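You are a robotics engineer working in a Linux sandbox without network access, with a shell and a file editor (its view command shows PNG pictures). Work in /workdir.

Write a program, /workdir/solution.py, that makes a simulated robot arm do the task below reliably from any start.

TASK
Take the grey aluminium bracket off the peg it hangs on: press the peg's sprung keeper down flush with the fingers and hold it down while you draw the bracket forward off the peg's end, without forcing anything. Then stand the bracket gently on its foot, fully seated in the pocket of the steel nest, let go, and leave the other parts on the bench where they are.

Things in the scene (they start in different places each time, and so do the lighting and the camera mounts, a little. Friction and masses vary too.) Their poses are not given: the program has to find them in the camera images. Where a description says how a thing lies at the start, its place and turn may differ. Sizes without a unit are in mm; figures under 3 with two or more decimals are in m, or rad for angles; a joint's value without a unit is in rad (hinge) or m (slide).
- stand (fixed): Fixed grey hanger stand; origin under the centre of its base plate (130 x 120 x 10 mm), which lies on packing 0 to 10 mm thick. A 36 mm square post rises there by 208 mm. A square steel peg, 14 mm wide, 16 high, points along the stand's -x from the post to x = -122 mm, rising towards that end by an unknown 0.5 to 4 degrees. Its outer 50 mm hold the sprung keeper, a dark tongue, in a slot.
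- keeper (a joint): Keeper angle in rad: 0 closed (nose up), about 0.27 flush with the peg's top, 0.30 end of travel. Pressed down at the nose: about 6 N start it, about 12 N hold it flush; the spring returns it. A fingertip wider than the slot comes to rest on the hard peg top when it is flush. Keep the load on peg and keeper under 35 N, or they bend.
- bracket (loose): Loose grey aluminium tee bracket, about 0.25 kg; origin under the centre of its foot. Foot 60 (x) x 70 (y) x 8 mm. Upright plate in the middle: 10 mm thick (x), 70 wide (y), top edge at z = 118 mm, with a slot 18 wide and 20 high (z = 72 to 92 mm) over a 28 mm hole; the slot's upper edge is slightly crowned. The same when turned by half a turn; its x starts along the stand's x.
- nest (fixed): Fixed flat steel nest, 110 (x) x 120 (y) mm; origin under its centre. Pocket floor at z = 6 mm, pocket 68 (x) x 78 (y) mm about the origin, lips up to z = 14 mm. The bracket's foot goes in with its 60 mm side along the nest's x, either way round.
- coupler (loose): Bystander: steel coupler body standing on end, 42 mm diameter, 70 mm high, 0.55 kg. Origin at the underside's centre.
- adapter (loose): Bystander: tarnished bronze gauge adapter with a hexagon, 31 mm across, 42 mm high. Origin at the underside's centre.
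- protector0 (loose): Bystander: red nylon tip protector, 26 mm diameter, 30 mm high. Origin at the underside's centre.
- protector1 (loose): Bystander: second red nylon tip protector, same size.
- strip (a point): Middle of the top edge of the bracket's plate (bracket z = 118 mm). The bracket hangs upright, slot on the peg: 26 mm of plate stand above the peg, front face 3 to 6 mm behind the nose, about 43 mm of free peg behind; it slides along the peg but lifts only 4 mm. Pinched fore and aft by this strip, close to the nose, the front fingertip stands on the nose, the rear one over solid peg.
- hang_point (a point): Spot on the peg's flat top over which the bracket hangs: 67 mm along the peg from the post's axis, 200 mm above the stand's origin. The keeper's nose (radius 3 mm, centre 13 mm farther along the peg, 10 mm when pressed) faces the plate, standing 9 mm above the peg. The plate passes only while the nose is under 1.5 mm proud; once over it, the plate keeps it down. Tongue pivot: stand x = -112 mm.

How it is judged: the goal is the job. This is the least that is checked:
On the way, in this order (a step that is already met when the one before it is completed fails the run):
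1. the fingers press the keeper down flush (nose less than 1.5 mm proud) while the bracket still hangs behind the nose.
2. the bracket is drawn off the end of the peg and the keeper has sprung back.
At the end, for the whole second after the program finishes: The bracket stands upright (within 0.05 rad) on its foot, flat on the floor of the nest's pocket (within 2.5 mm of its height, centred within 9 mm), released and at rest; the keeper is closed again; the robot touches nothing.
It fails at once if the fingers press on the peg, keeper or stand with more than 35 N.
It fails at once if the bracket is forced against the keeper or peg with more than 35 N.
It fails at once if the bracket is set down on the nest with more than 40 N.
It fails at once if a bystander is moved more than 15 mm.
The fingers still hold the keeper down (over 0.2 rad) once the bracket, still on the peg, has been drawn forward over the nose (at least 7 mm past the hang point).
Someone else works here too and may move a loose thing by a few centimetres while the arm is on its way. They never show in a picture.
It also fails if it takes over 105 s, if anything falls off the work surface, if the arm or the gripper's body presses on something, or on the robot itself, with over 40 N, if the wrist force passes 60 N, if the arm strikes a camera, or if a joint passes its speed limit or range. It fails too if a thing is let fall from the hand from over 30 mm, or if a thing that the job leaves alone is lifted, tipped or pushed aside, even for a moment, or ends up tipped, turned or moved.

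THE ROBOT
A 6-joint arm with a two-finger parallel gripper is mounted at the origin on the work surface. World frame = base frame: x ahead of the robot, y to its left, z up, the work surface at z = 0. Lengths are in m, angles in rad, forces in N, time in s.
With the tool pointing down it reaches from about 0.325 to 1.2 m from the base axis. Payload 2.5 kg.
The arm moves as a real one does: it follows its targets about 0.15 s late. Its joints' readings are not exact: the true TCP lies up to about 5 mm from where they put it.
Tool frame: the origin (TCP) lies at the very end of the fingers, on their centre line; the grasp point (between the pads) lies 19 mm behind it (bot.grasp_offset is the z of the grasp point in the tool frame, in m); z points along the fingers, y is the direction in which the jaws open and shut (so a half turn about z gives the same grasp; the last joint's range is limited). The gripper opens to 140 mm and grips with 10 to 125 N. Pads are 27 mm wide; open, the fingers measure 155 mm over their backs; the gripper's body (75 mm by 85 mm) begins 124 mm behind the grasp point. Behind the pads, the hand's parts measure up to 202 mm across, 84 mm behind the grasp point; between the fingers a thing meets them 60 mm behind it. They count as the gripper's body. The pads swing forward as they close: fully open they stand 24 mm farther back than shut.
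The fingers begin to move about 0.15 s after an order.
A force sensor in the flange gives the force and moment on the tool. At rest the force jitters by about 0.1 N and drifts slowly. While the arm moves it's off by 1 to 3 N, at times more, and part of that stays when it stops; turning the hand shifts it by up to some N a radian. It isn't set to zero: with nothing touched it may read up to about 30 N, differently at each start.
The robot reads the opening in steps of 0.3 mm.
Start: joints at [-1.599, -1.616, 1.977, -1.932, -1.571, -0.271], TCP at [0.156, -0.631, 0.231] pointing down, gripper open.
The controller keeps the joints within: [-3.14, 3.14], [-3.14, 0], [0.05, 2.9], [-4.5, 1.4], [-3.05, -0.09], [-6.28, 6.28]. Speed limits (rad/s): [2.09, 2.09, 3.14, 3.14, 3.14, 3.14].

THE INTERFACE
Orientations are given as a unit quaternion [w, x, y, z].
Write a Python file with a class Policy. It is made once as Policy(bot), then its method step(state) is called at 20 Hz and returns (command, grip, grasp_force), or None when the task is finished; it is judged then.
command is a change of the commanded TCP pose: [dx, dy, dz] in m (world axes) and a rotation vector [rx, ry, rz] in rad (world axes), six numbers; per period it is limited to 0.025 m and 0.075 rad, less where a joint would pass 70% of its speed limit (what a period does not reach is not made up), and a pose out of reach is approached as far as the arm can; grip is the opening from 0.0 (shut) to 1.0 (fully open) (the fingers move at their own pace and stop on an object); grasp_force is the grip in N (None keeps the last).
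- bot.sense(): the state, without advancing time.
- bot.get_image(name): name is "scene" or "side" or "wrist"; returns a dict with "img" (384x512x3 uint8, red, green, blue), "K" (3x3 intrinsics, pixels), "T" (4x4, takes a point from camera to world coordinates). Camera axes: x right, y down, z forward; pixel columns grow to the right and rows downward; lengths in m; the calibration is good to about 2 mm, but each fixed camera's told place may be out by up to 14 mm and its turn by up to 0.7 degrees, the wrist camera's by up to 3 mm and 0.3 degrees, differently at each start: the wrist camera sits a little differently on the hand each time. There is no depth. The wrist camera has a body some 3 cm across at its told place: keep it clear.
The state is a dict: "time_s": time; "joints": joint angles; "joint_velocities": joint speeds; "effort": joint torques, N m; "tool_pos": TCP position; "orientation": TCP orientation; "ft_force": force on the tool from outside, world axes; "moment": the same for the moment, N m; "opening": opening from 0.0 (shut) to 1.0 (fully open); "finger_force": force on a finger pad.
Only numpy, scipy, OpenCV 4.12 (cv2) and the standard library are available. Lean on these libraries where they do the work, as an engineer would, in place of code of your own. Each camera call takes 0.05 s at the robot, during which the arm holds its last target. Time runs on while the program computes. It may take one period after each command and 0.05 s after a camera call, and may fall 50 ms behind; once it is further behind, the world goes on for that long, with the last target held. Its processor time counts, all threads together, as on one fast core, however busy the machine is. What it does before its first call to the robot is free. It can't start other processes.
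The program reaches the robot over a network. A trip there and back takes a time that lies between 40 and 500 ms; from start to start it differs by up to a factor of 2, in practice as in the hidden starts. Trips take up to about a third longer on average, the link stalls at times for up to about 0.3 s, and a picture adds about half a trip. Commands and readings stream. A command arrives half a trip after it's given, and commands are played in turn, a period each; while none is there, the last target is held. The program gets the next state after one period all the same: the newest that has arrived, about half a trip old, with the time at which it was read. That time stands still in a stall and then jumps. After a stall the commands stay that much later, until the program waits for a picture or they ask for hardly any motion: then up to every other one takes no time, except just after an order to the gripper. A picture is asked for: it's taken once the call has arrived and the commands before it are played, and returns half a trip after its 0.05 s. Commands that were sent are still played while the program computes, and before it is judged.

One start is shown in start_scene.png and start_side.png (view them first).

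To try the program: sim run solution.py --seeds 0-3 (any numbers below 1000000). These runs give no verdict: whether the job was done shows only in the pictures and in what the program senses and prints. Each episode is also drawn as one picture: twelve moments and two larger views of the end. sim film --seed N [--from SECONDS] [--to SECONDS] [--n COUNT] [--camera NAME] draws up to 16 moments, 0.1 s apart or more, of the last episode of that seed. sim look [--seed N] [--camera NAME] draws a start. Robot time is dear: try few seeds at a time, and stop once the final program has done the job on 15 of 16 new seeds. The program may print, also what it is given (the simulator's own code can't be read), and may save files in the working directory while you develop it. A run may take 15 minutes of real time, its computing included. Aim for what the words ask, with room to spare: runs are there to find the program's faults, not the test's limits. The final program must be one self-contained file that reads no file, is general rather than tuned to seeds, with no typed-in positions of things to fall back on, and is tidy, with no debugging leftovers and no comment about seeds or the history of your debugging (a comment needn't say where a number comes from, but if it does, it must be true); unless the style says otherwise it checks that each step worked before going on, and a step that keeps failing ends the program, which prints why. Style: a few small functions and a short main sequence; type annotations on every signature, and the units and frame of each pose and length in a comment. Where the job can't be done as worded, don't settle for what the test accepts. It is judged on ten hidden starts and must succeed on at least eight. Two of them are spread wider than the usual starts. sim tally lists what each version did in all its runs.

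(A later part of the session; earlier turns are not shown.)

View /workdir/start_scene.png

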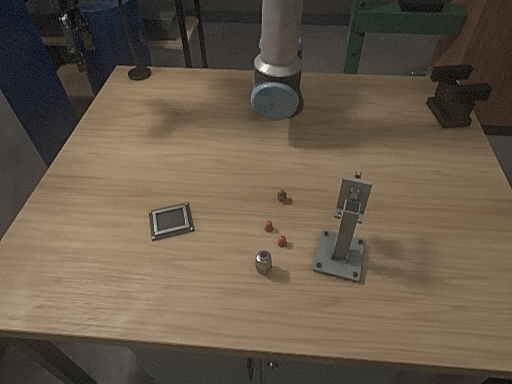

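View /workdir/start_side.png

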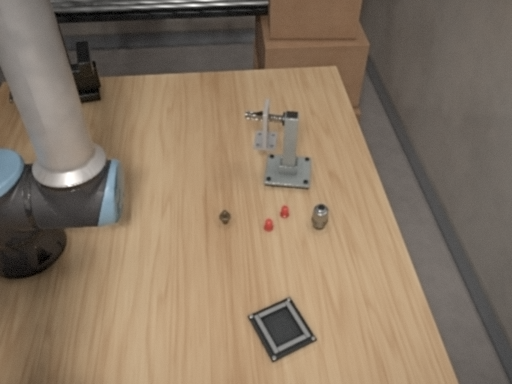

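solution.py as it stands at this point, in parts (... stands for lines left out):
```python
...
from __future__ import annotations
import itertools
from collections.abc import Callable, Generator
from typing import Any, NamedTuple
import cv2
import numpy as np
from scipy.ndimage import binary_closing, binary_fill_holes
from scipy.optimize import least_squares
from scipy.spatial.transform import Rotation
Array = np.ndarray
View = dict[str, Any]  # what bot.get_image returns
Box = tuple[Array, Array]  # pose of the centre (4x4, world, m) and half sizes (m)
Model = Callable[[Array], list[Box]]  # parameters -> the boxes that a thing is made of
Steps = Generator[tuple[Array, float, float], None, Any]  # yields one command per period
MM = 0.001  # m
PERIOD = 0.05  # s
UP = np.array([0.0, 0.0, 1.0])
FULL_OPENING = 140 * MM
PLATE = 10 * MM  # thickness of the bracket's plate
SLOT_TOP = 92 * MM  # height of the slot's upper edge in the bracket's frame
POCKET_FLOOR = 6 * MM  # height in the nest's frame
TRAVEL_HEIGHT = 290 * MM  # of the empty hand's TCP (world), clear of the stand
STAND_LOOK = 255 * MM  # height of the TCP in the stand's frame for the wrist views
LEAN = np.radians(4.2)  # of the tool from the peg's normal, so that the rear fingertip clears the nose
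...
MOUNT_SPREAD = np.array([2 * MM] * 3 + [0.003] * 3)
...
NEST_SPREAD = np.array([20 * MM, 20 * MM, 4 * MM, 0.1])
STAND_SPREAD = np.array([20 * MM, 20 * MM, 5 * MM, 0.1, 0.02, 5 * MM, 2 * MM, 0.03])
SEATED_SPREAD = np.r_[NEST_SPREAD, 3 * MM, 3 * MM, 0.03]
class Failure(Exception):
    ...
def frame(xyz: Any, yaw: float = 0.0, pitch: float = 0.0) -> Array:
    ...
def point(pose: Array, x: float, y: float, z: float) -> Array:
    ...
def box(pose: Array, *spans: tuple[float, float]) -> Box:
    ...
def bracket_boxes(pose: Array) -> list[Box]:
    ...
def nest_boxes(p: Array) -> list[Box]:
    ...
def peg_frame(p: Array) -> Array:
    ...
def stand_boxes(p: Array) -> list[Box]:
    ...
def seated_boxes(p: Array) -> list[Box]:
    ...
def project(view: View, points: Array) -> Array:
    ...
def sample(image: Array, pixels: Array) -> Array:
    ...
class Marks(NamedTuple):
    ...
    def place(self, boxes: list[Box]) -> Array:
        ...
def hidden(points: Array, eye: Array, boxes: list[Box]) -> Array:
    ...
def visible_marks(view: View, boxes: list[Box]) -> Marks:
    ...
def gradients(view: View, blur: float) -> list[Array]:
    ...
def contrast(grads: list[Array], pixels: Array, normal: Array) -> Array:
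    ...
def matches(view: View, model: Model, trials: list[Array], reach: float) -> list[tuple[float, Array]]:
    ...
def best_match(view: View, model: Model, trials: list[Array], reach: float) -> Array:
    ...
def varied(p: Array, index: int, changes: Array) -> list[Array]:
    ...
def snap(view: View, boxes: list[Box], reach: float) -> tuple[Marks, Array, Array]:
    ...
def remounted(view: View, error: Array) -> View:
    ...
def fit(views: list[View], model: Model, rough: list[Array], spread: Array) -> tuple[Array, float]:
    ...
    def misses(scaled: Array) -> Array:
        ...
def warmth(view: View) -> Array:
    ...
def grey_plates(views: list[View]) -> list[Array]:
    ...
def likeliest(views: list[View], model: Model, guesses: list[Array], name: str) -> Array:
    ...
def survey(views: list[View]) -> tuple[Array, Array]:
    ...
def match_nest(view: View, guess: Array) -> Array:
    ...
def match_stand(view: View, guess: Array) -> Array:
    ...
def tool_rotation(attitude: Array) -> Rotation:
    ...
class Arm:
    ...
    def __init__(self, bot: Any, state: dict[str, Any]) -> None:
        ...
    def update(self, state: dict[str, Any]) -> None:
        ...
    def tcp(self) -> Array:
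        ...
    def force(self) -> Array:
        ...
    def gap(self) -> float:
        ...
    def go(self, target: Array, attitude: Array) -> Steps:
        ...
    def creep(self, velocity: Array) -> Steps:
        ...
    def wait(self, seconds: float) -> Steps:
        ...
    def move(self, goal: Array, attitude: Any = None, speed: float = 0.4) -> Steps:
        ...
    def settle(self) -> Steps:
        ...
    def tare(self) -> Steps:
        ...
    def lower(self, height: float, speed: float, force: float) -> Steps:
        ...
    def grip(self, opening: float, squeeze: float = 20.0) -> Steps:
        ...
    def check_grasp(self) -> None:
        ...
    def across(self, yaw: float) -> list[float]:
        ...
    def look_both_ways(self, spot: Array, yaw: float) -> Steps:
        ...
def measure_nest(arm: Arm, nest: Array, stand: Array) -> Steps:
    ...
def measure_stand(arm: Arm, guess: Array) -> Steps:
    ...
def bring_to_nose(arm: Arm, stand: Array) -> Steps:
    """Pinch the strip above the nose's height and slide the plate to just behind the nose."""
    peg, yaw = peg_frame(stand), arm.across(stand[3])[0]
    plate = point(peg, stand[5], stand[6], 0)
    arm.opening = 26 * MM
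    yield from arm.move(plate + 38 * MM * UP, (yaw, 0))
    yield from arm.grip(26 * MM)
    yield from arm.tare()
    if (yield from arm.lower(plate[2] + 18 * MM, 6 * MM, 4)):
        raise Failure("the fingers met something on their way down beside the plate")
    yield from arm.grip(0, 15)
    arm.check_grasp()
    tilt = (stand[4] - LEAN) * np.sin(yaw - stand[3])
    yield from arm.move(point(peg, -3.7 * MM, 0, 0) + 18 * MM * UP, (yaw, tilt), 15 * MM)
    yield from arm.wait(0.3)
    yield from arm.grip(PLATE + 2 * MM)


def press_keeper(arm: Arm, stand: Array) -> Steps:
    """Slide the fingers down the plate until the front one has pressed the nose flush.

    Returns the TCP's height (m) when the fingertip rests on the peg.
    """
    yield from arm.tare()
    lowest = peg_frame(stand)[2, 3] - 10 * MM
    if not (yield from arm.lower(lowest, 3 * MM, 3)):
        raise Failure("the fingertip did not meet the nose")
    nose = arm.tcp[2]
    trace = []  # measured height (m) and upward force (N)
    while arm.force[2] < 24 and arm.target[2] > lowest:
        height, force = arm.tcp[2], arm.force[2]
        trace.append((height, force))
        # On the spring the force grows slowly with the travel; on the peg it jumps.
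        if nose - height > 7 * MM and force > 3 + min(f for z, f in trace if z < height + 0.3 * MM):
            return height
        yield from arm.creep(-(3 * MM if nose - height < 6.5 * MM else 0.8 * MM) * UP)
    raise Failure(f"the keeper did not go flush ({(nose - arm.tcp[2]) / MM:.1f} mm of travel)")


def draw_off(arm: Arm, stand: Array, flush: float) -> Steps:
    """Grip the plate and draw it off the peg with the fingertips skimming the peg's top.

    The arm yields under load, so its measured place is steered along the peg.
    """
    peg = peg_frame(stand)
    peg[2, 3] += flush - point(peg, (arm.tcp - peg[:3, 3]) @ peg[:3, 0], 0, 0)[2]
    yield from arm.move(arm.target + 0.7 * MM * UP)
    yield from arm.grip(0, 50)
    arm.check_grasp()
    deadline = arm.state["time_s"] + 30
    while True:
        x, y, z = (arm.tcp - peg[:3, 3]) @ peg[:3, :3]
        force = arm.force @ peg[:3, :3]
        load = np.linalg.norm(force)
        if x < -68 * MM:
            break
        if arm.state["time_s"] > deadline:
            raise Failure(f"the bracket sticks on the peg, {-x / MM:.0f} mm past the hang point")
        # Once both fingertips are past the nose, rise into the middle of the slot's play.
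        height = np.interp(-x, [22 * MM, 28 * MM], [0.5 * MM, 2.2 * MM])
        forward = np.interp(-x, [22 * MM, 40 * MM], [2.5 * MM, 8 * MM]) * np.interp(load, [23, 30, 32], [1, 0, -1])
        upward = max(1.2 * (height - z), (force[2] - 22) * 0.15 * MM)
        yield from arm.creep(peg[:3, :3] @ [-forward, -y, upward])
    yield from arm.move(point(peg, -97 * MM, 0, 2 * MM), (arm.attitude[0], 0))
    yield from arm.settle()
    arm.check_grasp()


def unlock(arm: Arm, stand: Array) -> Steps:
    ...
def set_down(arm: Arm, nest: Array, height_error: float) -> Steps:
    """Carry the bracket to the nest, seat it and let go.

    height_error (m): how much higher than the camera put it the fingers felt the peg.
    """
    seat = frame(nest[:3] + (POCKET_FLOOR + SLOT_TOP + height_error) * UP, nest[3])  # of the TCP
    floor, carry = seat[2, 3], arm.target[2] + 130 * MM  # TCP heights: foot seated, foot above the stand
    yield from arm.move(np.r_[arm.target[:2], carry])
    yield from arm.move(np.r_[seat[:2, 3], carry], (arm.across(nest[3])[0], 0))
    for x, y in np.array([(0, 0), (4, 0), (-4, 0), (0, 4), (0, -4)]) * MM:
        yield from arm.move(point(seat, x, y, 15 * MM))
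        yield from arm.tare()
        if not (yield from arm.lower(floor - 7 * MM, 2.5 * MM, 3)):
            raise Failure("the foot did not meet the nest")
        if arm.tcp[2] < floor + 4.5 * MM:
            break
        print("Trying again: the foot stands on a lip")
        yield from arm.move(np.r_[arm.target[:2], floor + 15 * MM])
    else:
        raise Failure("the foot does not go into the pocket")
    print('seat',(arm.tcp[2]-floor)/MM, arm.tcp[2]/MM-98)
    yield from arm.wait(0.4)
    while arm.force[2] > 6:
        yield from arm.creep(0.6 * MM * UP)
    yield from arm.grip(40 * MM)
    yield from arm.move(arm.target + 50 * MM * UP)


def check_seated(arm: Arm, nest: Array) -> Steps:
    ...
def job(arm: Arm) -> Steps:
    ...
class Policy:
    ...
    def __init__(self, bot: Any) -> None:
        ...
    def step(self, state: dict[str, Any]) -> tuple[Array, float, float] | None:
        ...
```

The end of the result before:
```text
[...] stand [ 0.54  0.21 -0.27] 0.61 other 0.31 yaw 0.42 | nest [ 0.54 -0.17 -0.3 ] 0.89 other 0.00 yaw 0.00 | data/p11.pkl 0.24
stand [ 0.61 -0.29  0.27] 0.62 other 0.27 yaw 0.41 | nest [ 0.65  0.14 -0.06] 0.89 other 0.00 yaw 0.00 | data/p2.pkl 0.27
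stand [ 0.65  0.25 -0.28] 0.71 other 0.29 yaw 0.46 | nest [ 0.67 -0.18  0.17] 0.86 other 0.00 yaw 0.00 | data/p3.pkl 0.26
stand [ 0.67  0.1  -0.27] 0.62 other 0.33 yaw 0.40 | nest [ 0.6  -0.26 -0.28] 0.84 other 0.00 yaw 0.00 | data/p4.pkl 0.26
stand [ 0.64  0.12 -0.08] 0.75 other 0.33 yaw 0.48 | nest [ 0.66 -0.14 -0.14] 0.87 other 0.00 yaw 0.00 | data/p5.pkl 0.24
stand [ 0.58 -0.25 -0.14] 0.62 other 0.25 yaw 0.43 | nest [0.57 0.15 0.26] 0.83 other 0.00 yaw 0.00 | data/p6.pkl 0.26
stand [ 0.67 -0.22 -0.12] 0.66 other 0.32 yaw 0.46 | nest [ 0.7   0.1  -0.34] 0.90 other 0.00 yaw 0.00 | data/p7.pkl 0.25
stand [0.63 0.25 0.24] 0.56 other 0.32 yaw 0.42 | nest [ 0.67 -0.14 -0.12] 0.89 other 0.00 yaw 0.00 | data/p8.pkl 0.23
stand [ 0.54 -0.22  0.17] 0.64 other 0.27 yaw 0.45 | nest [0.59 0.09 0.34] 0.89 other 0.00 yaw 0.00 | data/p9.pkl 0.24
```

```bash
cd /workdir; cat > inj1.py <<'E'

_u=unlock
def unlock(arm,stand):
    stand=yield from measure_stand(arm,stand)
    peg=peg_frame(stand); yaw=arm.across(stand[3])[0]; pl=point(peg,stand[5],0,0)
    yield from arm.grip(.026); yield from arm.move(pl+.038*UP,(yaw,0)); yield from arm.move(pl+.018*UP,speed=.02)
    yield from arm.grip(0,15); yield from arm.move(point(peg,.03,0,0)+.018*UP,speed=.03); yield from arm.wait(.3); yield from arm.grip(.026)
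    yield from arm.move(arm.target+.04*UP)
    return (yield from _u(arm,stand))
E
cat > inj2.py <<'E'

_s=set_down
def set_down(arm,nest,e):
    n=nest.copy(); n[:3]=point(frame(n[:3],n[3]),.0065,0,0)
    yield from _s(arm,n,e)
E
sed 's/room > 200/room > 900/' solution.py > hi.py
cat hi.py wrap.py inj1.py > dev.py; sim run dev.py --seeds 7;  cat hi.py wrap.py inj2.py > dev2.py; sim run dev2.py --seeds 8
```

```text
seed 7: ran (84.38 s, 3.71 s of it while the program computed)
  peaks (forces smoothed over 0.04 s; joint_speed as a share of its limit): {'wrist_N': 22.05, 'joint_speed': 0.44}
  printed:
    id 975
      fit nest_boxes [583.85 145.41   2.09 256.46] 0.99
      fit nest_boxes [  583.74   145.52     5.76 -1315.46] 0.78
    measure_nest 0.0-11.3s  
      fit stand_boxes [ 592.17 -261.42    7.97 -165.97   19.94   -1.56   -0.02    0.64] 0.79
    measure_stand 11.3-17.9s  
      fit stand_boxes [ 592.17 -261.35    7.64 -164.36    9.1    30.67   -0.73    0.17] 0.7
    measure_stand 26.1-31.1s  
    bring_to_nose 31.1-42.6s peak 5.6 
    press_keeper 42.6-50.6s peak 20.8 flush-vision 3.99
    draw_off 50.6-68.6s peak 24.8 
    seat -1.424617861916444 4.654728268796248
    set_down 68.6-81.9s peak 10.0 
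      fit seated_boxes [582.94 145.45   1.05 257.09  -0.76   0.43  -7.4 ] 0.92
    Done: the bracket stands in the nest.
seed 7 drawn, picture: /workdir/pics/film_63_7.png
1 run
seed 8: ran (76.52 s, 2.43 s of it while the program computed)
  peaks (forces smoothed over 0.04 s; joint_speed as a share of its limit): {'wrist_N': 22.42, 'joint_speed': 0.44}
  printed:
    id 8161
      fit nest_boxes [ 664.21 -121.04    0.67 -111.98] 0.99
      fit nest_boxes [ 664.2  -121.2     3.29 1465.07] 0.79
    measure_nest 0.0-11.0s  
      fit stand_boxes [636.75 261.25   3.25 165.43  32.74  -1.93   0.     0.51] 0.78
    measure_stand 11.0-17.6s  
    bring_to_nose 17.6-26.0s peak 1.9 
    press_keeper 26.0-34.6s peak 19.1 flush-vision 3.5
    draw_off 34.6-52.7s peak 22.9 
    Trying again: the foot stands on a lip
    Trying again: the foot stands on a lip
    seat 0.25481428164395026 4.422925341705408
    set_down 52.7-73.9s peak 10.9 
      fit seated_boxes [ 664.03 -123.75    1.43 -105.59    1.46    0.22   -8.63] 0.94
    Done: the bracket stands in the nest.
seed 8 drawn, picture: /workdir/pics/film_64_8.png
1 run
```

```bash
cd /workdir; sed -i "/print('seat'/d" solution.py; python3 - <<'E'
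s=open('solution.py').read()
s=s.replace('''    peg = peg_frame(stand)
    peg[2, 3] += flush''','''    peg = peg_frame(stand)
    # Raise the peg frame so that its z = 0 is the TCP's height when the fingertip felt the peg.
    peg[2, 3] += flush''')
s=s.replace('''    The arm yields under load, so its measured place is steered along the peg.
''','''    The arm yields under load, so its measured place is steered along the peg; it slows, and
    then backs off, as the load nears the limit. flush (m) is what press_keeper returned.
''')
s=s.replace('''        x, y, z = (arm.tcp - peg[:3, 3]) @ peg[:3, :3]
        force = arm.force @ peg[:3, :3]
        load = np.linalg.norm(force)
        if x < -68 * MM:
''','''        x, y, z = (arm.tcp - peg[:3, 3]) @ peg[:3, :3]  # peg frame, m
        force = arm.force @ peg[:3, :3]  # peg frame, N
        load = np.linalg.norm(force)
        if x < -68 * MM:  # the rear fingertip has left the peg's end
''')
s=s.replace('''        forward = np.interp(-x, [22 * MM, 40 * MM], [2.5 * MM, 8 * MM]) * np.interp(load, [23, 30, 32], [1, 0, -1])
        upward = max(1.2 * (height - z), (force[2] - 22) * 0.15 * MM)
        yield from arm.creep(peg[:3, :3] @ [-forward, -y, upward])
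    yield from arm.move(point(peg, -97 * MM, 0, 2 * MM), (arm.attitude[0], 0))
''','''        pace = np.interp(-x, [22 * MM, 40 * MM], [2.5 * MM, 8 * MM])  # m/s
        forward = pace * np.interp(load, [23, 30, 32], [1, 0, -1])  # m/s
        upward = max(1.2 * (height - z), (force[2] - 22) * 0.15 * MM)  # m/s
        yield from arm.creep(peg[:3, :3] @ [-forward, -y, upward])
    # Go on until the foot, too, is clear of the peg's end, and stand the tool upright.
    yield from arm.move(point(peg, -97 * MM, 0, 2 * MM), (arm.attitude[0], 0))
''')
s=s.replace("    plate = point(peg, stand[5], stand[6], 0)\n","    plate = point(peg, stand[5], stand[6], 0)  # where the plate rests on the peg (world, m)\n")
s=s.replace("    nose = arm.tcp[2]\n","    nose = arm.tcp[2]  # TCP height at first touch (world, m)\n")
s=s.replace('''    seat = frame(nest[:3] + (POCKET_FLOOR + SLOT_TOP + height_error) * UP, nest[3])  # of the TCP
    floor, carry = seat[2, 3], arm.target[2] + 130 * MM  # TCP heights: foot seated, foot above the stand
''','''    # World pose of the TCP, with the nest's axes, when the foot is seated.
    seat = frame(nest[:3] + (POCKET_FLOOR + SLOT_TOP + height_error) * UP, nest[3])
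    floor, carry = seat[2, 3], arm.target[2] + 130 * MM  # TCP heights (m): seated, above the stand
''').replace("(0, -4)]) * MM:","(0, -4)]) * MM:  # nest frame")
open('solution.py','w').write(s)
E
cat solution.py; awk 'length>115' solution.py
```

```text
"""Take the bracket off its keeper peg and stand it in the nest.

Lengths are in m, angles in rad, forces in N and times in s, in the world frame, unless a
comment says otherwise. The tool points down; its attitude is the yaw of its x axis and a small
tilt about that axis.
"""
from __future__ import annotations

import itertools
from collections.abc import Callable, Generator
from typing import Any, NamedTuple

import cv2
import numpy as np
from scipy.ndimage import binary_closing, binary_fill_holes
from scipy.optimize import least_squares
from scipy.spatial.transform import Rotation

Array = np.ndarray
View = dict[str, Any]  # what bot.get_image returns
Box = tuple[Array, Array]  # pose of the centre (4x4, world, m) and half sizes (m)
Model = Callable[[Array], list[Box]]  # parameters -> the boxes that a thing is made of
Steps = Generator[tuple[Array, float, float], None, Any]  # yields one command per period

MM = 0.001  # m
PERIOD = 0.05  # s
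UP = np.array([0.0, 0.0, 1.0])
FULL_OPENING = 140 * MM
PLATE = 10 * MM  # thickness of the bracket's plate
SLOT_TOP = 92 * MM  # height of the slot's upper edge in the bracket's frame
POCKET_FLOOR = 6 * MM  # height in the nest's frame
TRAVEL_HEIGHT = 290 * MM  # of the empty hand's TCP (world), clear of the stand
STAND_LOOK = 255 * MM  # height of the TCP in the stand's frame for the wrist views
LEAN = np.radians(4.2)  # of the tool from the peg's normal, so that the rear fingertip clears the nose

# Expected spread of the wrist camera's mounting error: shift (m) and turn (rad), camera axes.
MOUNT_SPREAD = np.array([2 * MM] * 3 + [0.003] * 3)
# Expected spread of the parameters of nest_boxes, stand_boxes and seated_boxes about their guess.
NEST_SPREAD = np.array([20 * MM, 20 * MM, 4 * MM, 0.1])
STAND_SPREAD = np.array([20 * MM, 20 * MM, 5 * MM, 0.1, 0.02, 5 * MM, 2 * MM, 0.03])
SEATED_SPREAD = np.r_[NEST_SPREAD, 3 * MM, 3 * MM, 0.03]


class Failure(Exception):
    """A step did not work."""


# ------------------------------------------------------------------ shapes

def frame(xyz: Any, yaw: float = 0.0, pitch: float = 0.0) -> Array:
    """4x4 pose: shift by xyz (m), turn by yaw about z, then by pitch about y (rad)."""
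    pose = np.eye(4)
    pose[:3, :3] = Rotation.from_euler("ZY", [yaw, pitch]).as_matrix()
    pose[:3, 3] = xyz
    return pose


def point(pose: Array, x: float, y: float, z: float) -> Array:
    """World position of the point x, y, z (m) of the frame `pose`."""
    return pose[:3] @ [x, y, z, 1.0]


def box(pose: Array, *spans: tuple[float, float]) -> Box:
    """The box with the given spans (mm) along x, y and z of the frame `pose`."""
    low, high = np.array(spans).T * MM
    centre = pose.copy()
    centre[:3, 3] = point(pose, *(low + high) / 2)
    return centre, (high - low) / 2


def bracket_boxes(pose: Array) -> list[Box]:
    """Foot and plate of the bracket whose origin has the given world pose."""
    return [box(pose, (-30, 30), (-35, 35), (0, 8)), box(pose, (-5, 5), (-35, 35), (8, 118))]


def nest_boxes(p: Array) -> list[Box]:
    """Base and outer and inner outline of the lips. p: origin x, y, z (world, m), yaw (rad)."""
    nest = frame(p[:3], p[3])
    return [box(nest, (-55, 55), (-60, 60), (0, 6)),
            box(nest, (-44, 44), (-49, 49), (14, 14)),
            box(nest, (-34, 34), (-39, 39), (14, 14))]


def peg_frame(p: Array) -> Array:
    """World pose of the peg frame: at the hang point, x along the peg's top towards the post."""
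    return frame(p[:3], p[3]) @ frame([-67 * MM, 0, 200 * MM], pitch=p[4])


def stand_boxes(p: Array) -> list[Box]:
    """Base, post, the post's cap, peg, and the foot and plate of the hanging bracket.

    p: origin x, y, z (world, m), yaw and peg slope (rad), then the bracket's x and y
    (peg frame, m) and its yaw relative to the stand (rad).
    """
    stand, peg = frame(p[:3], p[3]), peg_frame(p)
    bracket = frame(point(peg, p[5], p[6], 0) - SLOT_TOP * UP, p[3] + p[7])
    return [box(stand, (-65, 65), (-60, 60), (0, 10)),
            box(stand, (-18, 18), (-18, 18), (10, 205)),
            box(stand, (-15.5, 15.5), (-15.5, 15.5), (205.5, 205.5)),
            box(peg, (-55, 43), (-7, 7), (-16, 0)),
            *bracket_boxes(bracket)]


def seated_boxes(p: Array) -> list[Box]:
    """The nest with the bracket upright in it.

    p: as for nest_boxes, then the bracket's x and y (nest frame, m) and its yaw in the nest (rad).
    """
    return nest_boxes(p) + bracket_boxes(frame(p[:3], p[3]) @ frame([p[4], p[5], POCKET_FLOOR], p[6]))


# ------------------------------------------------------------------ edge matching

def project(view: View, points: Array) -> Array:
    """World points (..., 3; m) -> pixels (..., 2)."""
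    rays = (points - view["T"][:3, 3]) @ view["T"][:3, :3] @ view["K"].T
    return rays[..., :2] / rays[..., 2:]


def sample(image: Array, pixels: Array) -> Array:
    """The image's values at a table of pixels (rows, columns, 2)."""
    return cv2.remap(image, pixels.astype(np.float32), None, cv2.INTER_LINEAR)


class Marks(NamedTuple):
    """Points on those edges of a model that one camera sees."""

    owner: Array  # index of each point's box
    local: Array  # the point in its box's frame (homogeneous, m)
    normal: Array  # unit normal of its edge in the image

    def place(self, boxes: list[Box]) -> Array:
        """The points in the world (m)."""
        poses = np.array([pose for pose, _ in boxes])
        return np.einsum("nij,nj->ni", poses[self.owner, :3], self.local)


def hidden(points: Array, eye: Array, boxes: list[Box]) -> Array:
    """For each point, whether a box stands between it and the eye (world, m)."""
    blocked = np.zeros(len(points), bool)
    for pose, half in boxes:
        core = np.maximum(half - 0.05 * MM, 0)
        start, ray = (points - pose[:3, 3]) @ pose[:3, :3], (eye - points) @ pose[:3, :3]
        cuts = np.array([-core - start, core - start]) / (ray + 1e-12)
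        blocked |= np.maximum(cuts.min(axis=0).max(axis=1), 0) < cuts.max(axis=0).min(axis=1)
    return blocked


def visible_marks(view: View, boxes: list[Box]) -> Marks:
    """Points 3 pixels apart on the boxes' outlines and round the top faces of the tall ones."""
    eye, rows = view["T"][:3, 3], []
    for index, (pose, half) in enumerate(boxes):
        local_eye = (eye - pose[:3, 3]) @ pose[:3, :3]
        for axis, signs in itertools.product(range(3), itertools.product((-1, 1), repeat=2)):
            others = np.delete(np.arange(3), axis)
            faces_seen = np.sum(signs * local_eye[others] > half[others])
            if faces_seen == 1 or (faces_seen == 2 and axis != 2 and half[2] > 6 * MM):
                ends = np.ones((2, 4))
                ends[:, others], ends[:, axis] = signs * half[others], (-half[axis], half[axis])
                du, dv = np.diff(project(view, ends @ pose[:3].T), axis=0)[0]
                length = np.hypot(du, dv)
                rows += [[index, *(ends[0] + share * (ends[1] - ends[0])), -dv / length, du / length]
                         for share in np.arange(2.5, length - 2.5, 3) / length]
    table = np.array(rows)
    marks = Marks(table[:, 0].astype(int), table[:, 1:5], table[:, 5:].astype(np.float32))
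    seen = ~hidden(marks.place(boxes), eye, boxes)
    return Marks(*(column[seen] for column in marks))


def gradients(view: View, blur: float) -> list[Array]:
    """Colour gradients along the image's columns and rows; hue counts twice as much as brightness."""
    lab = cv2.cvtColor(view["img"].astype(np.float32) / 255, cv2.COLOR_RGB2Lab) * np.float32([1, 2, 2])
    lab = cv2.GaussianBlur(lab, (0, 0), blur)
    return [cv2.Scharr(lab, -1, 1, 0, scale=1 / 32), cv2.Scharr(lab, -1, 0, 1, scale=1 / 32)]


def contrast(grads: list[Array], pixels: Array, normal: Array) -> Array:
    """Edge strength at pixels (candidates, marks, 2), across each mark's edge."""
    across = sample(grads[0], pixels) * normal[:, :1] + sample(grads[1], pixels) * normal[:, 1:]
    return np.linalg.norm(across, axis=-1)


def matches(view: View, model: Model, trials: list[Array], reach: float) -> list[tuple[float, Array]]:
    """Score (0 to 1) and parameters of each trial at its best shift within `reach` (world x, y; m)."""
    steps = np.arange(-reach, reach + MM, 2 * MM)
    shifts = np.array(list(itertools.product(steps, steps, [0])))
    grads, results = gradients(view, 1.5), []
    for p in trials:
        marks = Marks(*(column[::2] for column in visible_marks(view, model(p))))
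        pixels = project(view, marks.place(model(p)) + shifts[:, None])
        score = np.tanh(contrast(grads, pixels, marks.normal) / 5).mean(axis=1)
        results.append((score.max(), np.r_[p[:3] + shifts[score.argmax()], p[3:]]))
    return results


def best_match(view: View, model: Model, trials: list[Array], reach: float) -> Array:
    """The parameters of the best of the matches."""
    return max(matches(view, model, trials, reach), key=lambda result: result[0])[1]


def varied(p: Array, index: int, changes: Array) -> list[Array]:
    """Copies of p, with each change added to one parameter in turn."""
    return [p + change * np.eye(len(p))[index] for change in changes]


def snap(view: View, boxes: list[Box], reach: float) -> tuple[Marks, Array, Array]:
    """The visible marks, the image edge within `reach` pixels of each, and whether there is one."""
    marks = visible_marks(view, boxes)
    pixels = project(view, marks.place(boxes))
    steps = np.arange(-reach - 0.25, reach + 0.3, 0.25)[:, None]
    strength = contrast(gradients(view, 0.7), pixels + steps[..., None] * marks.normal, marks.normal)
    inner, steps = strength[1:-1], steps[1:-1]
    peak = (inner >= strength[:-2]) & (inner > strength[2:]) & (inner > 2.5)
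    best = (peak * inner / (1 + (steps / reach) ** 2)).argmax(axis=0)
    return marks, pixels + steps[best] * marks.normal, peak.any(axis=0)


def remounted(view: View, error: Array) -> View:
    """The view with its camera shifted (m) and turned (rad) by `error`, in camera axes."""
    change = frame(error[:3])
    change[:3, :3] = Rotation.from_rotvec(error[3:]).as_matrix()
    return {**view, "T": view["T"] @ change}


def fit(views: list[View], model: Model, rough: list[Array], spread: Array) -> tuple[Array, float]:
    """Fit the model and the camera's mounting error to all views, from a rough match in each.

    Returns the model's parameters and the share of its edges that lie on image edges.
    """
    count = len(spread)
    prior, scale = np.r_[np.mean(rough, axis=0), np.zeros(6)], np.r_[spread, MOUNT_SPREAD]
    edges = [snap(view, model(p), 4) for view, p in zip(views, rough)]

    def misses(scaled: Array) -> Array:
        p, error = np.split(prior + scaled * scale, [count])
        boxes = model(p)
        return np.concatenate([0.3 * scaled] + [
            np.sum((project(remounted(view, error), marks.place(boxes)) - pixels) * marks.normal, axis=1)[found]
            for view, (marks, pixels, found) in zip(views, edges)])

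    scaled = least_squares(misses, np.zeros(len(prior)), loss="soft_l1", max_nfev=15).x
    for reach in (3, 2, 1.5):
        p, error = np.split(prior + scaled * scale, [count])
        edges = [snap(remounted(view, error), model(p), reach) for view in views]
        scaled = least_squares(misses, scaled, loss="cauchy", f_scale=reach / 4, max_nfev=12, ftol=1e-4).x
    agreeing = np.sum(np.abs(misses(scaled)[len(prior):]) < 1)
    return (prior + scaled * scale)[:count], agreeing / sum(len(found) for _, _, found in edges)


# ------------------------------------------------------------------ finding things

def warmth(view: View) -> Array:
    """Per pixel: about 1 where it has the warm colour of the bench, 0 where it is grey."""
    rgb = cv2.GaussianBlur(view["img"].astype(np.float32), (0, 0), 1.0)
    red_over_blue = (rgb[..., 0] - rgb[..., 2]) / (rgb.sum(axis=2) + 10)
    return red_over_blue / np.median(red_over_blue[100:300, 130:380])


def grey_plates(views: list[View]) -> list[Array]:
    """Grey patches of a fixture's size on the bench: x, y, z = 0 (world, m) and yaw (rad)."""
    cell, corner = 3 * MM, np.array([0.25, -0.6])  # a map of the bench in front of the robot
    x, y = np.meshgrid(np.arange(corner[0], 0.94, cell), np.arange(corner[1], 0.6, cell))
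    bench = np.dstack([x, y, np.full_like(x, 12 * MM)])
    grey = np.min([sample(1 - warmth(view), project(view, bench)) for view in views], axis=0)
    disc, plates = cv2.getStructuringElement(cv2.MORPH_ELLIPSE, (15, 15)), []
    for level in (0.15, 0.25, 0.45):  # glare makes the bench greyer, reflections make metal warmer
        mask = binary_fill_holes(binary_closing(grey > level, np.ones((3, 3))))
        mask = cv2.morphologyEx(mask.astype(np.uint8), cv2.MORPH_OPEN, disc)
        outlines, _ = cv2.findContours(mask, cv2.RETR_EXTERNAL, cv2.CHAIN_APPROX_SIMPLE)
        plates += [np.array([*(corner + cell * np.array(centre)), 0, np.radians((angle + 45) % 90 - 45)])
                   for centre, size, angle in map(cv2.minAreaRect, outlines)
                   if 70 * MM < cell * min(size) and cell * max(size) < 190 * MM]
    return plates


def likeliest(views: list[View], model: Model, guesses: list[Array], name: str) -> Array:
    """The guess that matches best in all views."""
    if not guesses:
        raise Failure(f"the fixed cameras do not show the {name}")
    scores = np.mean([[score for score, _ in matches(view, model, guesses, 20 * MM)] for view in views], axis=0)
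    return guesses[scores.argmax()]


def survey(views: list[View]) -> tuple[Array, Array]:
    """First guesses of the parameters of nest_boxes and stand_boxes, from the fixed cameras."""
    plates = grey_plates(views)
    stands = [np.r_[p[:2], 5 * MM, p[3] + quarter * np.pi / 2, np.radians(2.25), 0, 0, 0]
              for p in plates for quarter in (-1, 0, 1)]
    stand = likeliest(views, stand_boxes, stands, "stand")
    nests = [p for p in plates if np.linalg.norm(p[:2] - stand[:2]) > 100 * MM]
    return likeliest(views, nest_boxes, nests, "nest"), stand


def match_nest(view: View, guess: Array) -> Array:
    """Rough parameters of the nest in one wrist view."""
    return best_match(view, nest_boxes, varied(guess, 3, np.linspace(-0.4, 0.4, 17)), 30 * MM)


def match_stand(view: View, guess: Array) -> Array:
    """Rough parameters of the stand, and of the bracket anywhere along the peg, in one wrist view."""
    bare = best_match(view, lambda p: stand_boxes(p)[:4], varied(guess, 3, np.linspace(-0.7, 0.7, 36)), 30 * MM)
    bare[5] = 0
    return best_match(view, stand_boxes, varied(bare, 5, np.arange(-4, 42, 2) * MM), 2 * MM)


# ------------------------------------------------------------------ arm

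def tool_rotation(attitude: Array) -> Rotation:
    """Tool-to-world rotation for an attitude (yaw, tilt; rad)."""
    return Rotation.from_euler("ZX", [attitude[0], np.pi + attitude[1]])


class Arm:
    """Keeps the commanded pose and grip, and turns motions into one command per period."""

    def __init__(self, bot: Any, state: dict[str, Any]) -> None:
        self.bot, self.state = bot, state
        self.fresh = True  # false while the link stalls and the state is an old one
        self.target = self.tcp  # commanded TCP (world, m)
        x_axis = Rotation.from_quat(state["orientation"], scalar_first=True).apply([1, 0, 0])
        self.attitude = np.array([np.arctan2(x_axis[1], x_axis[0]), 0.0])  # commanded yaw, tilt (rad)
        self.opening, self.squeeze = FULL_OPENING, 20.0  # commanded (m, N)
        self.zero = np.array(state["ft_force"])  # reading with nothing touched (world, N)

    def update(self, state: dict[str, Any]) -> None:
        """Take the newest state."""
        self.fresh, self.state = state["time_s"] > self.state["time_s"], state

    @property
    def tcp(self) -> Array:
        """Measured TCP (world, m)."""
        return np.array(self.state["tool_pos"])

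    @property
    def force(self) -> Array:
        """Force on the tool since the last tare (world, N)."""
        return self.state["ft_force"] - self.zero

    @property
    def gap(self) -> float:
        """Measured opening (m)."""
        return self.state["opening"] * FULL_OPENING

    def go(self, target: Array, attitude: Array) -> Steps:
        """Command a pose for one period."""
        turn = tool_rotation(attitude) * tool_rotation(self.attitude).inv()
        command = np.r_[target - self.target, turn.as_rotvec()]
        self.target, self.attitude = target, attitude
        yield command, self.opening / FULL_OPENING, self.squeeze

    def creep(self, velocity: Array) -> Steps:
        """Move for one period (world, m/s), then hold still until there is a new reading."""
        yield from self.go(self.target + velocity * PERIOD, self.attitude)
        while not self.fresh:
            yield from self.wait(PERIOD)

    def wait(self, seconds: float) -> Steps:
        """Hold the target."""
        for _ in range(round(seconds / PERIOD)):
            yield from self.go(self.target, self.attitude)

    def move(self, goal: Array, attitude: Any = None, speed: float = 0.4) -> Steps:
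        """Move smoothly along a line, at up to `speed` (m/s), and turn to `attitude`."""
        start, start_attitude = self.target, self.attitude
        turn = np.zeros(2) if attitude is None else attitude - start_attitude
        distance = np.linalg.norm(goal - start)
        seconds = max(np.pi / 2 * max(distance / speed, abs(turn[0]) / 1.4), 2.2 * np.sqrt(distance), 0.2)
        for phase in np.linspace(0, np.pi, int(seconds / PERIOD) + 2)[1:]:
            share = (1 - np.cos(phase)) / 2
            yield from self.go(start + share * (goal - start), start_attitude + share * turn)

    def settle(self) -> Steps:
        """Wait until the arm rests at its target."""
        for _ in range(60):
            yield from self.wait(PERIOD)
            still = np.abs(self.state["joint_velocities"]).max() < 0.004
            if still and np.linalg.norm(self.tcp - self.target) < 0.5 * MM:
                return
        raise Failure("the arm does not reach its target")

    def tare(self) -> Steps:
        """Come to rest and take the force there as zero."""
        yield from self.settle()
        readings = []
        for _ in range(5):
            yield from self.creep(np.zeros(3))
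            readings.append(self.state["ft_force"])
        self.zero = np.mean(readings, axis=0)

    def lower(self, height: float, speed: float, force: float) -> Steps:
        """Go down at `speed` (m/s) towards a TCP height (m); true if `force` (N) is met first."""
        while self.force[2] < force and self.target[2] > height:
            yield from self.creep(-speed * UP)
        return self.force[2] >= force

    def grip(self, opening: float, squeeze: float = 20.0) -> Steps:
        """Order an opening (m) and a grip force (N), and wait for the fingers to stop."""
        self.opening, self.squeeze = opening, squeeze
        gaps = []
        while len(gaps) < 14 or (np.ptp(gaps[-4:]) > 0.4 * MM and len(gaps) < 60):
            yield from self.creep(np.zeros(3))
            gaps.append(self.gap)

    def check_grasp(self) -> None:
        """Fail unless the fingers are shut on something as thick as the plate."""
        if abs(self.gap - PLATE) > 3.5 * MM or self.state["finger_force"] < 5:
            raise Failure(f"the plate is not in the grip (opening {self.gap / MM:.1f} mm)")

    def across(self, yaw: float) -> list[float]:
        """The two tool yaws that put the jaws along `yaw`, the nearer one first (rad)."""
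        return sorted((yaw - np.pi / 2, yaw + np.pi / 2), key=lambda side: abs(side - self.attitude[0]))

    def look_both_ways(self, spot: Array, yaw: float) -> Steps:
        """Two wrist views from `spot`, half a turn apart, so that the mounting error cancels."""
        views = []
        for side in self.across(yaw):
            yield from self.move(spot, (side, 0))
            yield from self.settle()
            views.append(self.bot.get_image("wrist"))
        return views


# ------------------------------------------------------------------ the job

def measure_nest(arm: Arm, nest: Array, stand: Array) -> Steps:
    """Return the parameters of nest_boxes, measured from above the first guess."""
    room = min(np.linalg.norm(pose[:2, 3] - nest[:2]) for pose, _ in stand_boxes(stand))
    height = 130 * MM if room > 200 * MM else STAND_LOOK  # the turning hand must clear the stand
    yield from arm.move(np.r_[arm.target[:2], TRAVEL_HEIGHT])
    yield from arm.move(np.r_[nest[:2], TRAVEL_HEIGHT])
    for _ in range(2):
        views = yield from arm.look_both_ways(np.r_[nest[:2], height], nest[3])
        # The nest is nearly square, so it is tried a quarter turn round as well.
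        guesses = varied(nest, 3, np.array([0, -np.copysign(np.pi / 2, nest[3])]))
        fits = [fit(views, nest_boxes, [match_nest(v, g) for v in views], NEST_SPREAD) for g in guesses]
        nest, agreement = max(fits, key=lambda result: result[1])
        if agreement > 0.8:
            yield from arm.move(np.r_[nest[:2], TRAVEL_HEIGHT])
            return nest
    raise Failure(f"the nest is not recognised ({agreement:.0%} of its edges match)")


def measure_stand(arm: Arm, guess: Array) -> Steps:
    """Return the parameters of stand_boxes, measured from just above the bracket."""
    spot = point(frame(guess[:3], guess[3]), -55 * MM, 0, STAND_LOOK)
    arm.opening = FULL_OPENING
    views = yield from arm.look_both_ways(spot, guess[3])
    stand, agreement = fit(views, stand_boxes, [match_stand(v, guess) for v in views], STAND_SPREAD)
    if agreement < 0.62:
        raise Failure(f"the stand and bracket are not recognised ({agreement:.0%} of their edges match)")
    return stand


def bring_to_nose(arm: Arm, stand: Array) -> Steps:
    """Pinch the strip above the nose's height and slide the plate to just behind the nose."""
    peg, yaw = peg_frame(stand), arm.across(stand[3])[0]
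    plate = point(peg, stand[5], stand[6], 0)  # where the plate rests on the peg (world, m)
    arm.opening = 26 * MM
    yield from arm.move(plate + 38 * MM * UP, (yaw, 0))
    yield from arm.grip(26 * MM)
    yield from arm.tare()
    if (yield from arm.lower(plate[2] + 18 * MM, 6 * MM, 4)):
        raise Failure("the fingers met something on their way down beside the plate")
    yield from arm.grip(0, 15)
    arm.check_grasp()
    tilt = (stand[4] - LEAN) * np.sin(yaw - stand[3])
    yield from arm.move(point(peg, -3.7 * MM, 0, 0) + 18 * MM * UP, (yaw, tilt), 15 * MM)
    yield from arm.wait(0.3)
    yield from arm.grip(PLATE + 2 * MM)


def press_keeper(arm: Arm, stand: Array) -> Steps:
    """Slide the fingers down the plate until the front one has pressed the nose flush.

    Returns the TCP's height (m) when the fingertip rests on the peg.
    """
    yield from arm.tare()
    lowest = peg_frame(stand)[2, 3] - 10 * MM
    if not (yield from arm.lower(lowest, 3 * MM, 3)):
        raise Failure("the fingertip did not meet the nose")
    nose = arm.tcp[2]  # TCP height at first touch (world, m)
    trace = []  # measured height (m) and upward force (N)
    while arm.force[2] < 24 and arm.target[2] > lowest:
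        height, force = arm.tcp[2], arm.force[2]
        trace.append((height, force))
        # On the spring the force grows slowly with the travel; on the peg it jumps.
        if nose - height > 7 * MM and force > 3 + min(f for z, f in trace if z < height + 0.3 * MM):
            return height
        yield from arm.creep(-(3 * MM if nose - height < 6.5 * MM else 0.8 * MM) * UP)
    raise Failure(f"the keeper did not go flush ({(nose - arm.tcp[2]) / MM:.1f} mm of travel)")


def draw_off(arm: Arm, stand: Array, flush: float) -> Steps:
    """Grip the plate and draw it off the peg with the fingertips skimming the peg's top.

    The arm yields under load, so its measured place is steered along the peg; it slows, and
    then backs off, as the load nears the limit. flush (m) is what press_keeper returned.
    """
    peg = peg_frame(stand)
    # Raise the peg frame so that its z = 0 is the TCP's height when the fingertip felt the peg.
    peg[2, 3] += flush - point(peg, (arm.tcp - peg[:3, 3]) @ peg[:3, 0], 0, 0)[2]
    yield from arm.move(arm.target + 0.7 * MM * UP)
    yield from arm.grip(0, 50)
    arm.check_grasp()
    deadline = arm.state["time_s"] + 30
    while True:
        x, y, z = (arm.tcp - peg[:3, 3]) @ peg[:3, :3]  # peg frame, m
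        force = arm.force @ peg[:3, :3]  # peg frame, N
        load = np.linalg.norm(force)
        if x < -68 * MM:  # the rear fingertip has left the peg's end
            break
        if arm.state["time_s"] > deadline:
            raise Failure(f"the bracket sticks on the peg, {-x / MM:.0f} mm past the hang point")
        # Once both fingertips are past the nose, rise into the middle of the slot's play.
        height = np.interp(-x, [22 * MM, 28 * MM], [0.5 * MM, 2.2 * MM])
        pace = np.interp(-x, [22 * MM, 40 * MM], [2.5 * MM, 8 * MM])  # m/s
        forward = pace * np.interp(load, [23, 30, 32], [1, 0, -1])  # m/s
        upward = max(1.2 * (height - z), (force[2] - 22) * 0.15 * MM)  # m/s
        yield from arm.creep(peg[:3, :3] @ [-forward, -y, upward])
    # Go on until the foot, too, is clear of the peg's end, and stand the tool upright.
    yield from arm.move(point(peg, -97 * MM, 0, 2 * MM), (arm.attitude[0], 0))
    yield from arm.settle()
    arm.check_grasp()


def unlock(arm: Arm, stand: Array) -> Steps:
    """Find the bracket and press the keeper flush; look again and retry while there is time.

    Returns the parameters of stand_boxes and the TCP's height (m) with the keeper flush.
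    """
    while True:
        try:
            stand = yield from measure_stand(arm, stand)
            yield from bring_to_nose(arm, stand)
            return stand, (yield from press_keeper(arm, stand))
        except Failure as failure:
            yield from arm.move(arm.target + 3 * MM * UP)
            yield from arm.grip(26 * MM)
            yield from arm.move(np.r_[arm.target[:2], stand[2] + STAND_LOOK])
            if arm.state["time_s"] > 42:
                raise
            print(f"Trying again: {failure}")


def set_down(arm: Arm, nest: Array, height_error: float) -> Steps:
    """Carry the bracket to the nest, seat it and let go.

    height_error (m): how much higher than the camera put it the fingers felt the peg.
    """
    # World pose of the TCP, with the nest's axes, when the foot is seated.
    seat = frame(nest[:3] + (POCKET_FLOOR + SLOT_TOP + height_error) * UP, nest[3])
    floor, carry = seat[2, 3], arm.target[2] + 130 * MM  # TCP heights (m): seated, above the stand
    yield from arm.move(np.r_[arm.target[:2], carry])
    yield from arm.move(np.r_[seat[:2, 3], carry], (arm.across(nest[3])[0], 0))
    for x, y in np.array([(0, 0), (4, 0), (-4, 0), (0, 4), (0, -4)]) * MM:  # nest frame
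        yield from arm.move(point(seat, x, y, 15 * MM))
        yield from arm.tare()
        if not (yield from arm.lower(floor - 7 * MM, 2.5 * MM, 3)):
            raise Failure("the foot did not meet the nest")
        if arm.tcp[2] < floor + 4.5 * MM:
            break
        print("Trying again: the foot stands on a lip")
        yield from arm.move(np.r_[arm.target[:2], floor + 15 * MM])
    else:
        raise Failure("the foot does not go into the pocket")
    yield from arm.wait(0.4)
    while arm.force[2] > 6:
        yield from arm.creep(0.6 * MM * UP)
    yield from arm.grip(40 * MM)
    yield from arm.move(arm.target + 50 * MM * UP)


def check_seated(arm: Arm, nest: Array) -> Steps:
    """Fail unless the wrist camera shows the bracket standing in the pocket."""
    yield from arm.grip(FULL_OPENING)
    view = arm.bot.get_image("wrist")
    match = best_match(view, seated_boxes, [np.r_[nest, 0, 0, 0]], 6 * MM)
    p, agreement = fit([view], seated_boxes, [match], SEATED_SPREAD)
    if agreement < 0.6 or np.abs(p[4:6]).max() > 5 * MM:
        raise Failure("the bracket is not seen standing in the pocket")


def job(arm: Arm) -> Steps:
    """The main sequence."""
    nest, stand = survey([arm.bot.get_image("scene"), arm.bot.get_image("side")])
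    nest = yield from measure_nest(arm, nest, stand)
    stand, flush = yield from unlock(arm, stand)
    yield from draw_off(arm, stand, flush)
    yield from set_down(arm, nest, flush - peg_frame(stand)[2, 3])
    yield from check_seated(arm, nest)
    print("Done: the bracket stands in the nest.")


class Policy:
    """Runs the job, one command per call."""

    def __init__(self, bot: Any) -> None:
        self.arm = Arm(bot, bot.sense())
        self.steps = job(self.arm)

    def step(self, state: dict[str, Any]) -> tuple[Array, float, float] | None:
        """The next command, or None when the job is done or given up."""
        self.arm.update(state)
        try:
            return next(self.steps, None)
        except Failure as failure:
            print(f"Stopped: {failure}")
            return None
```

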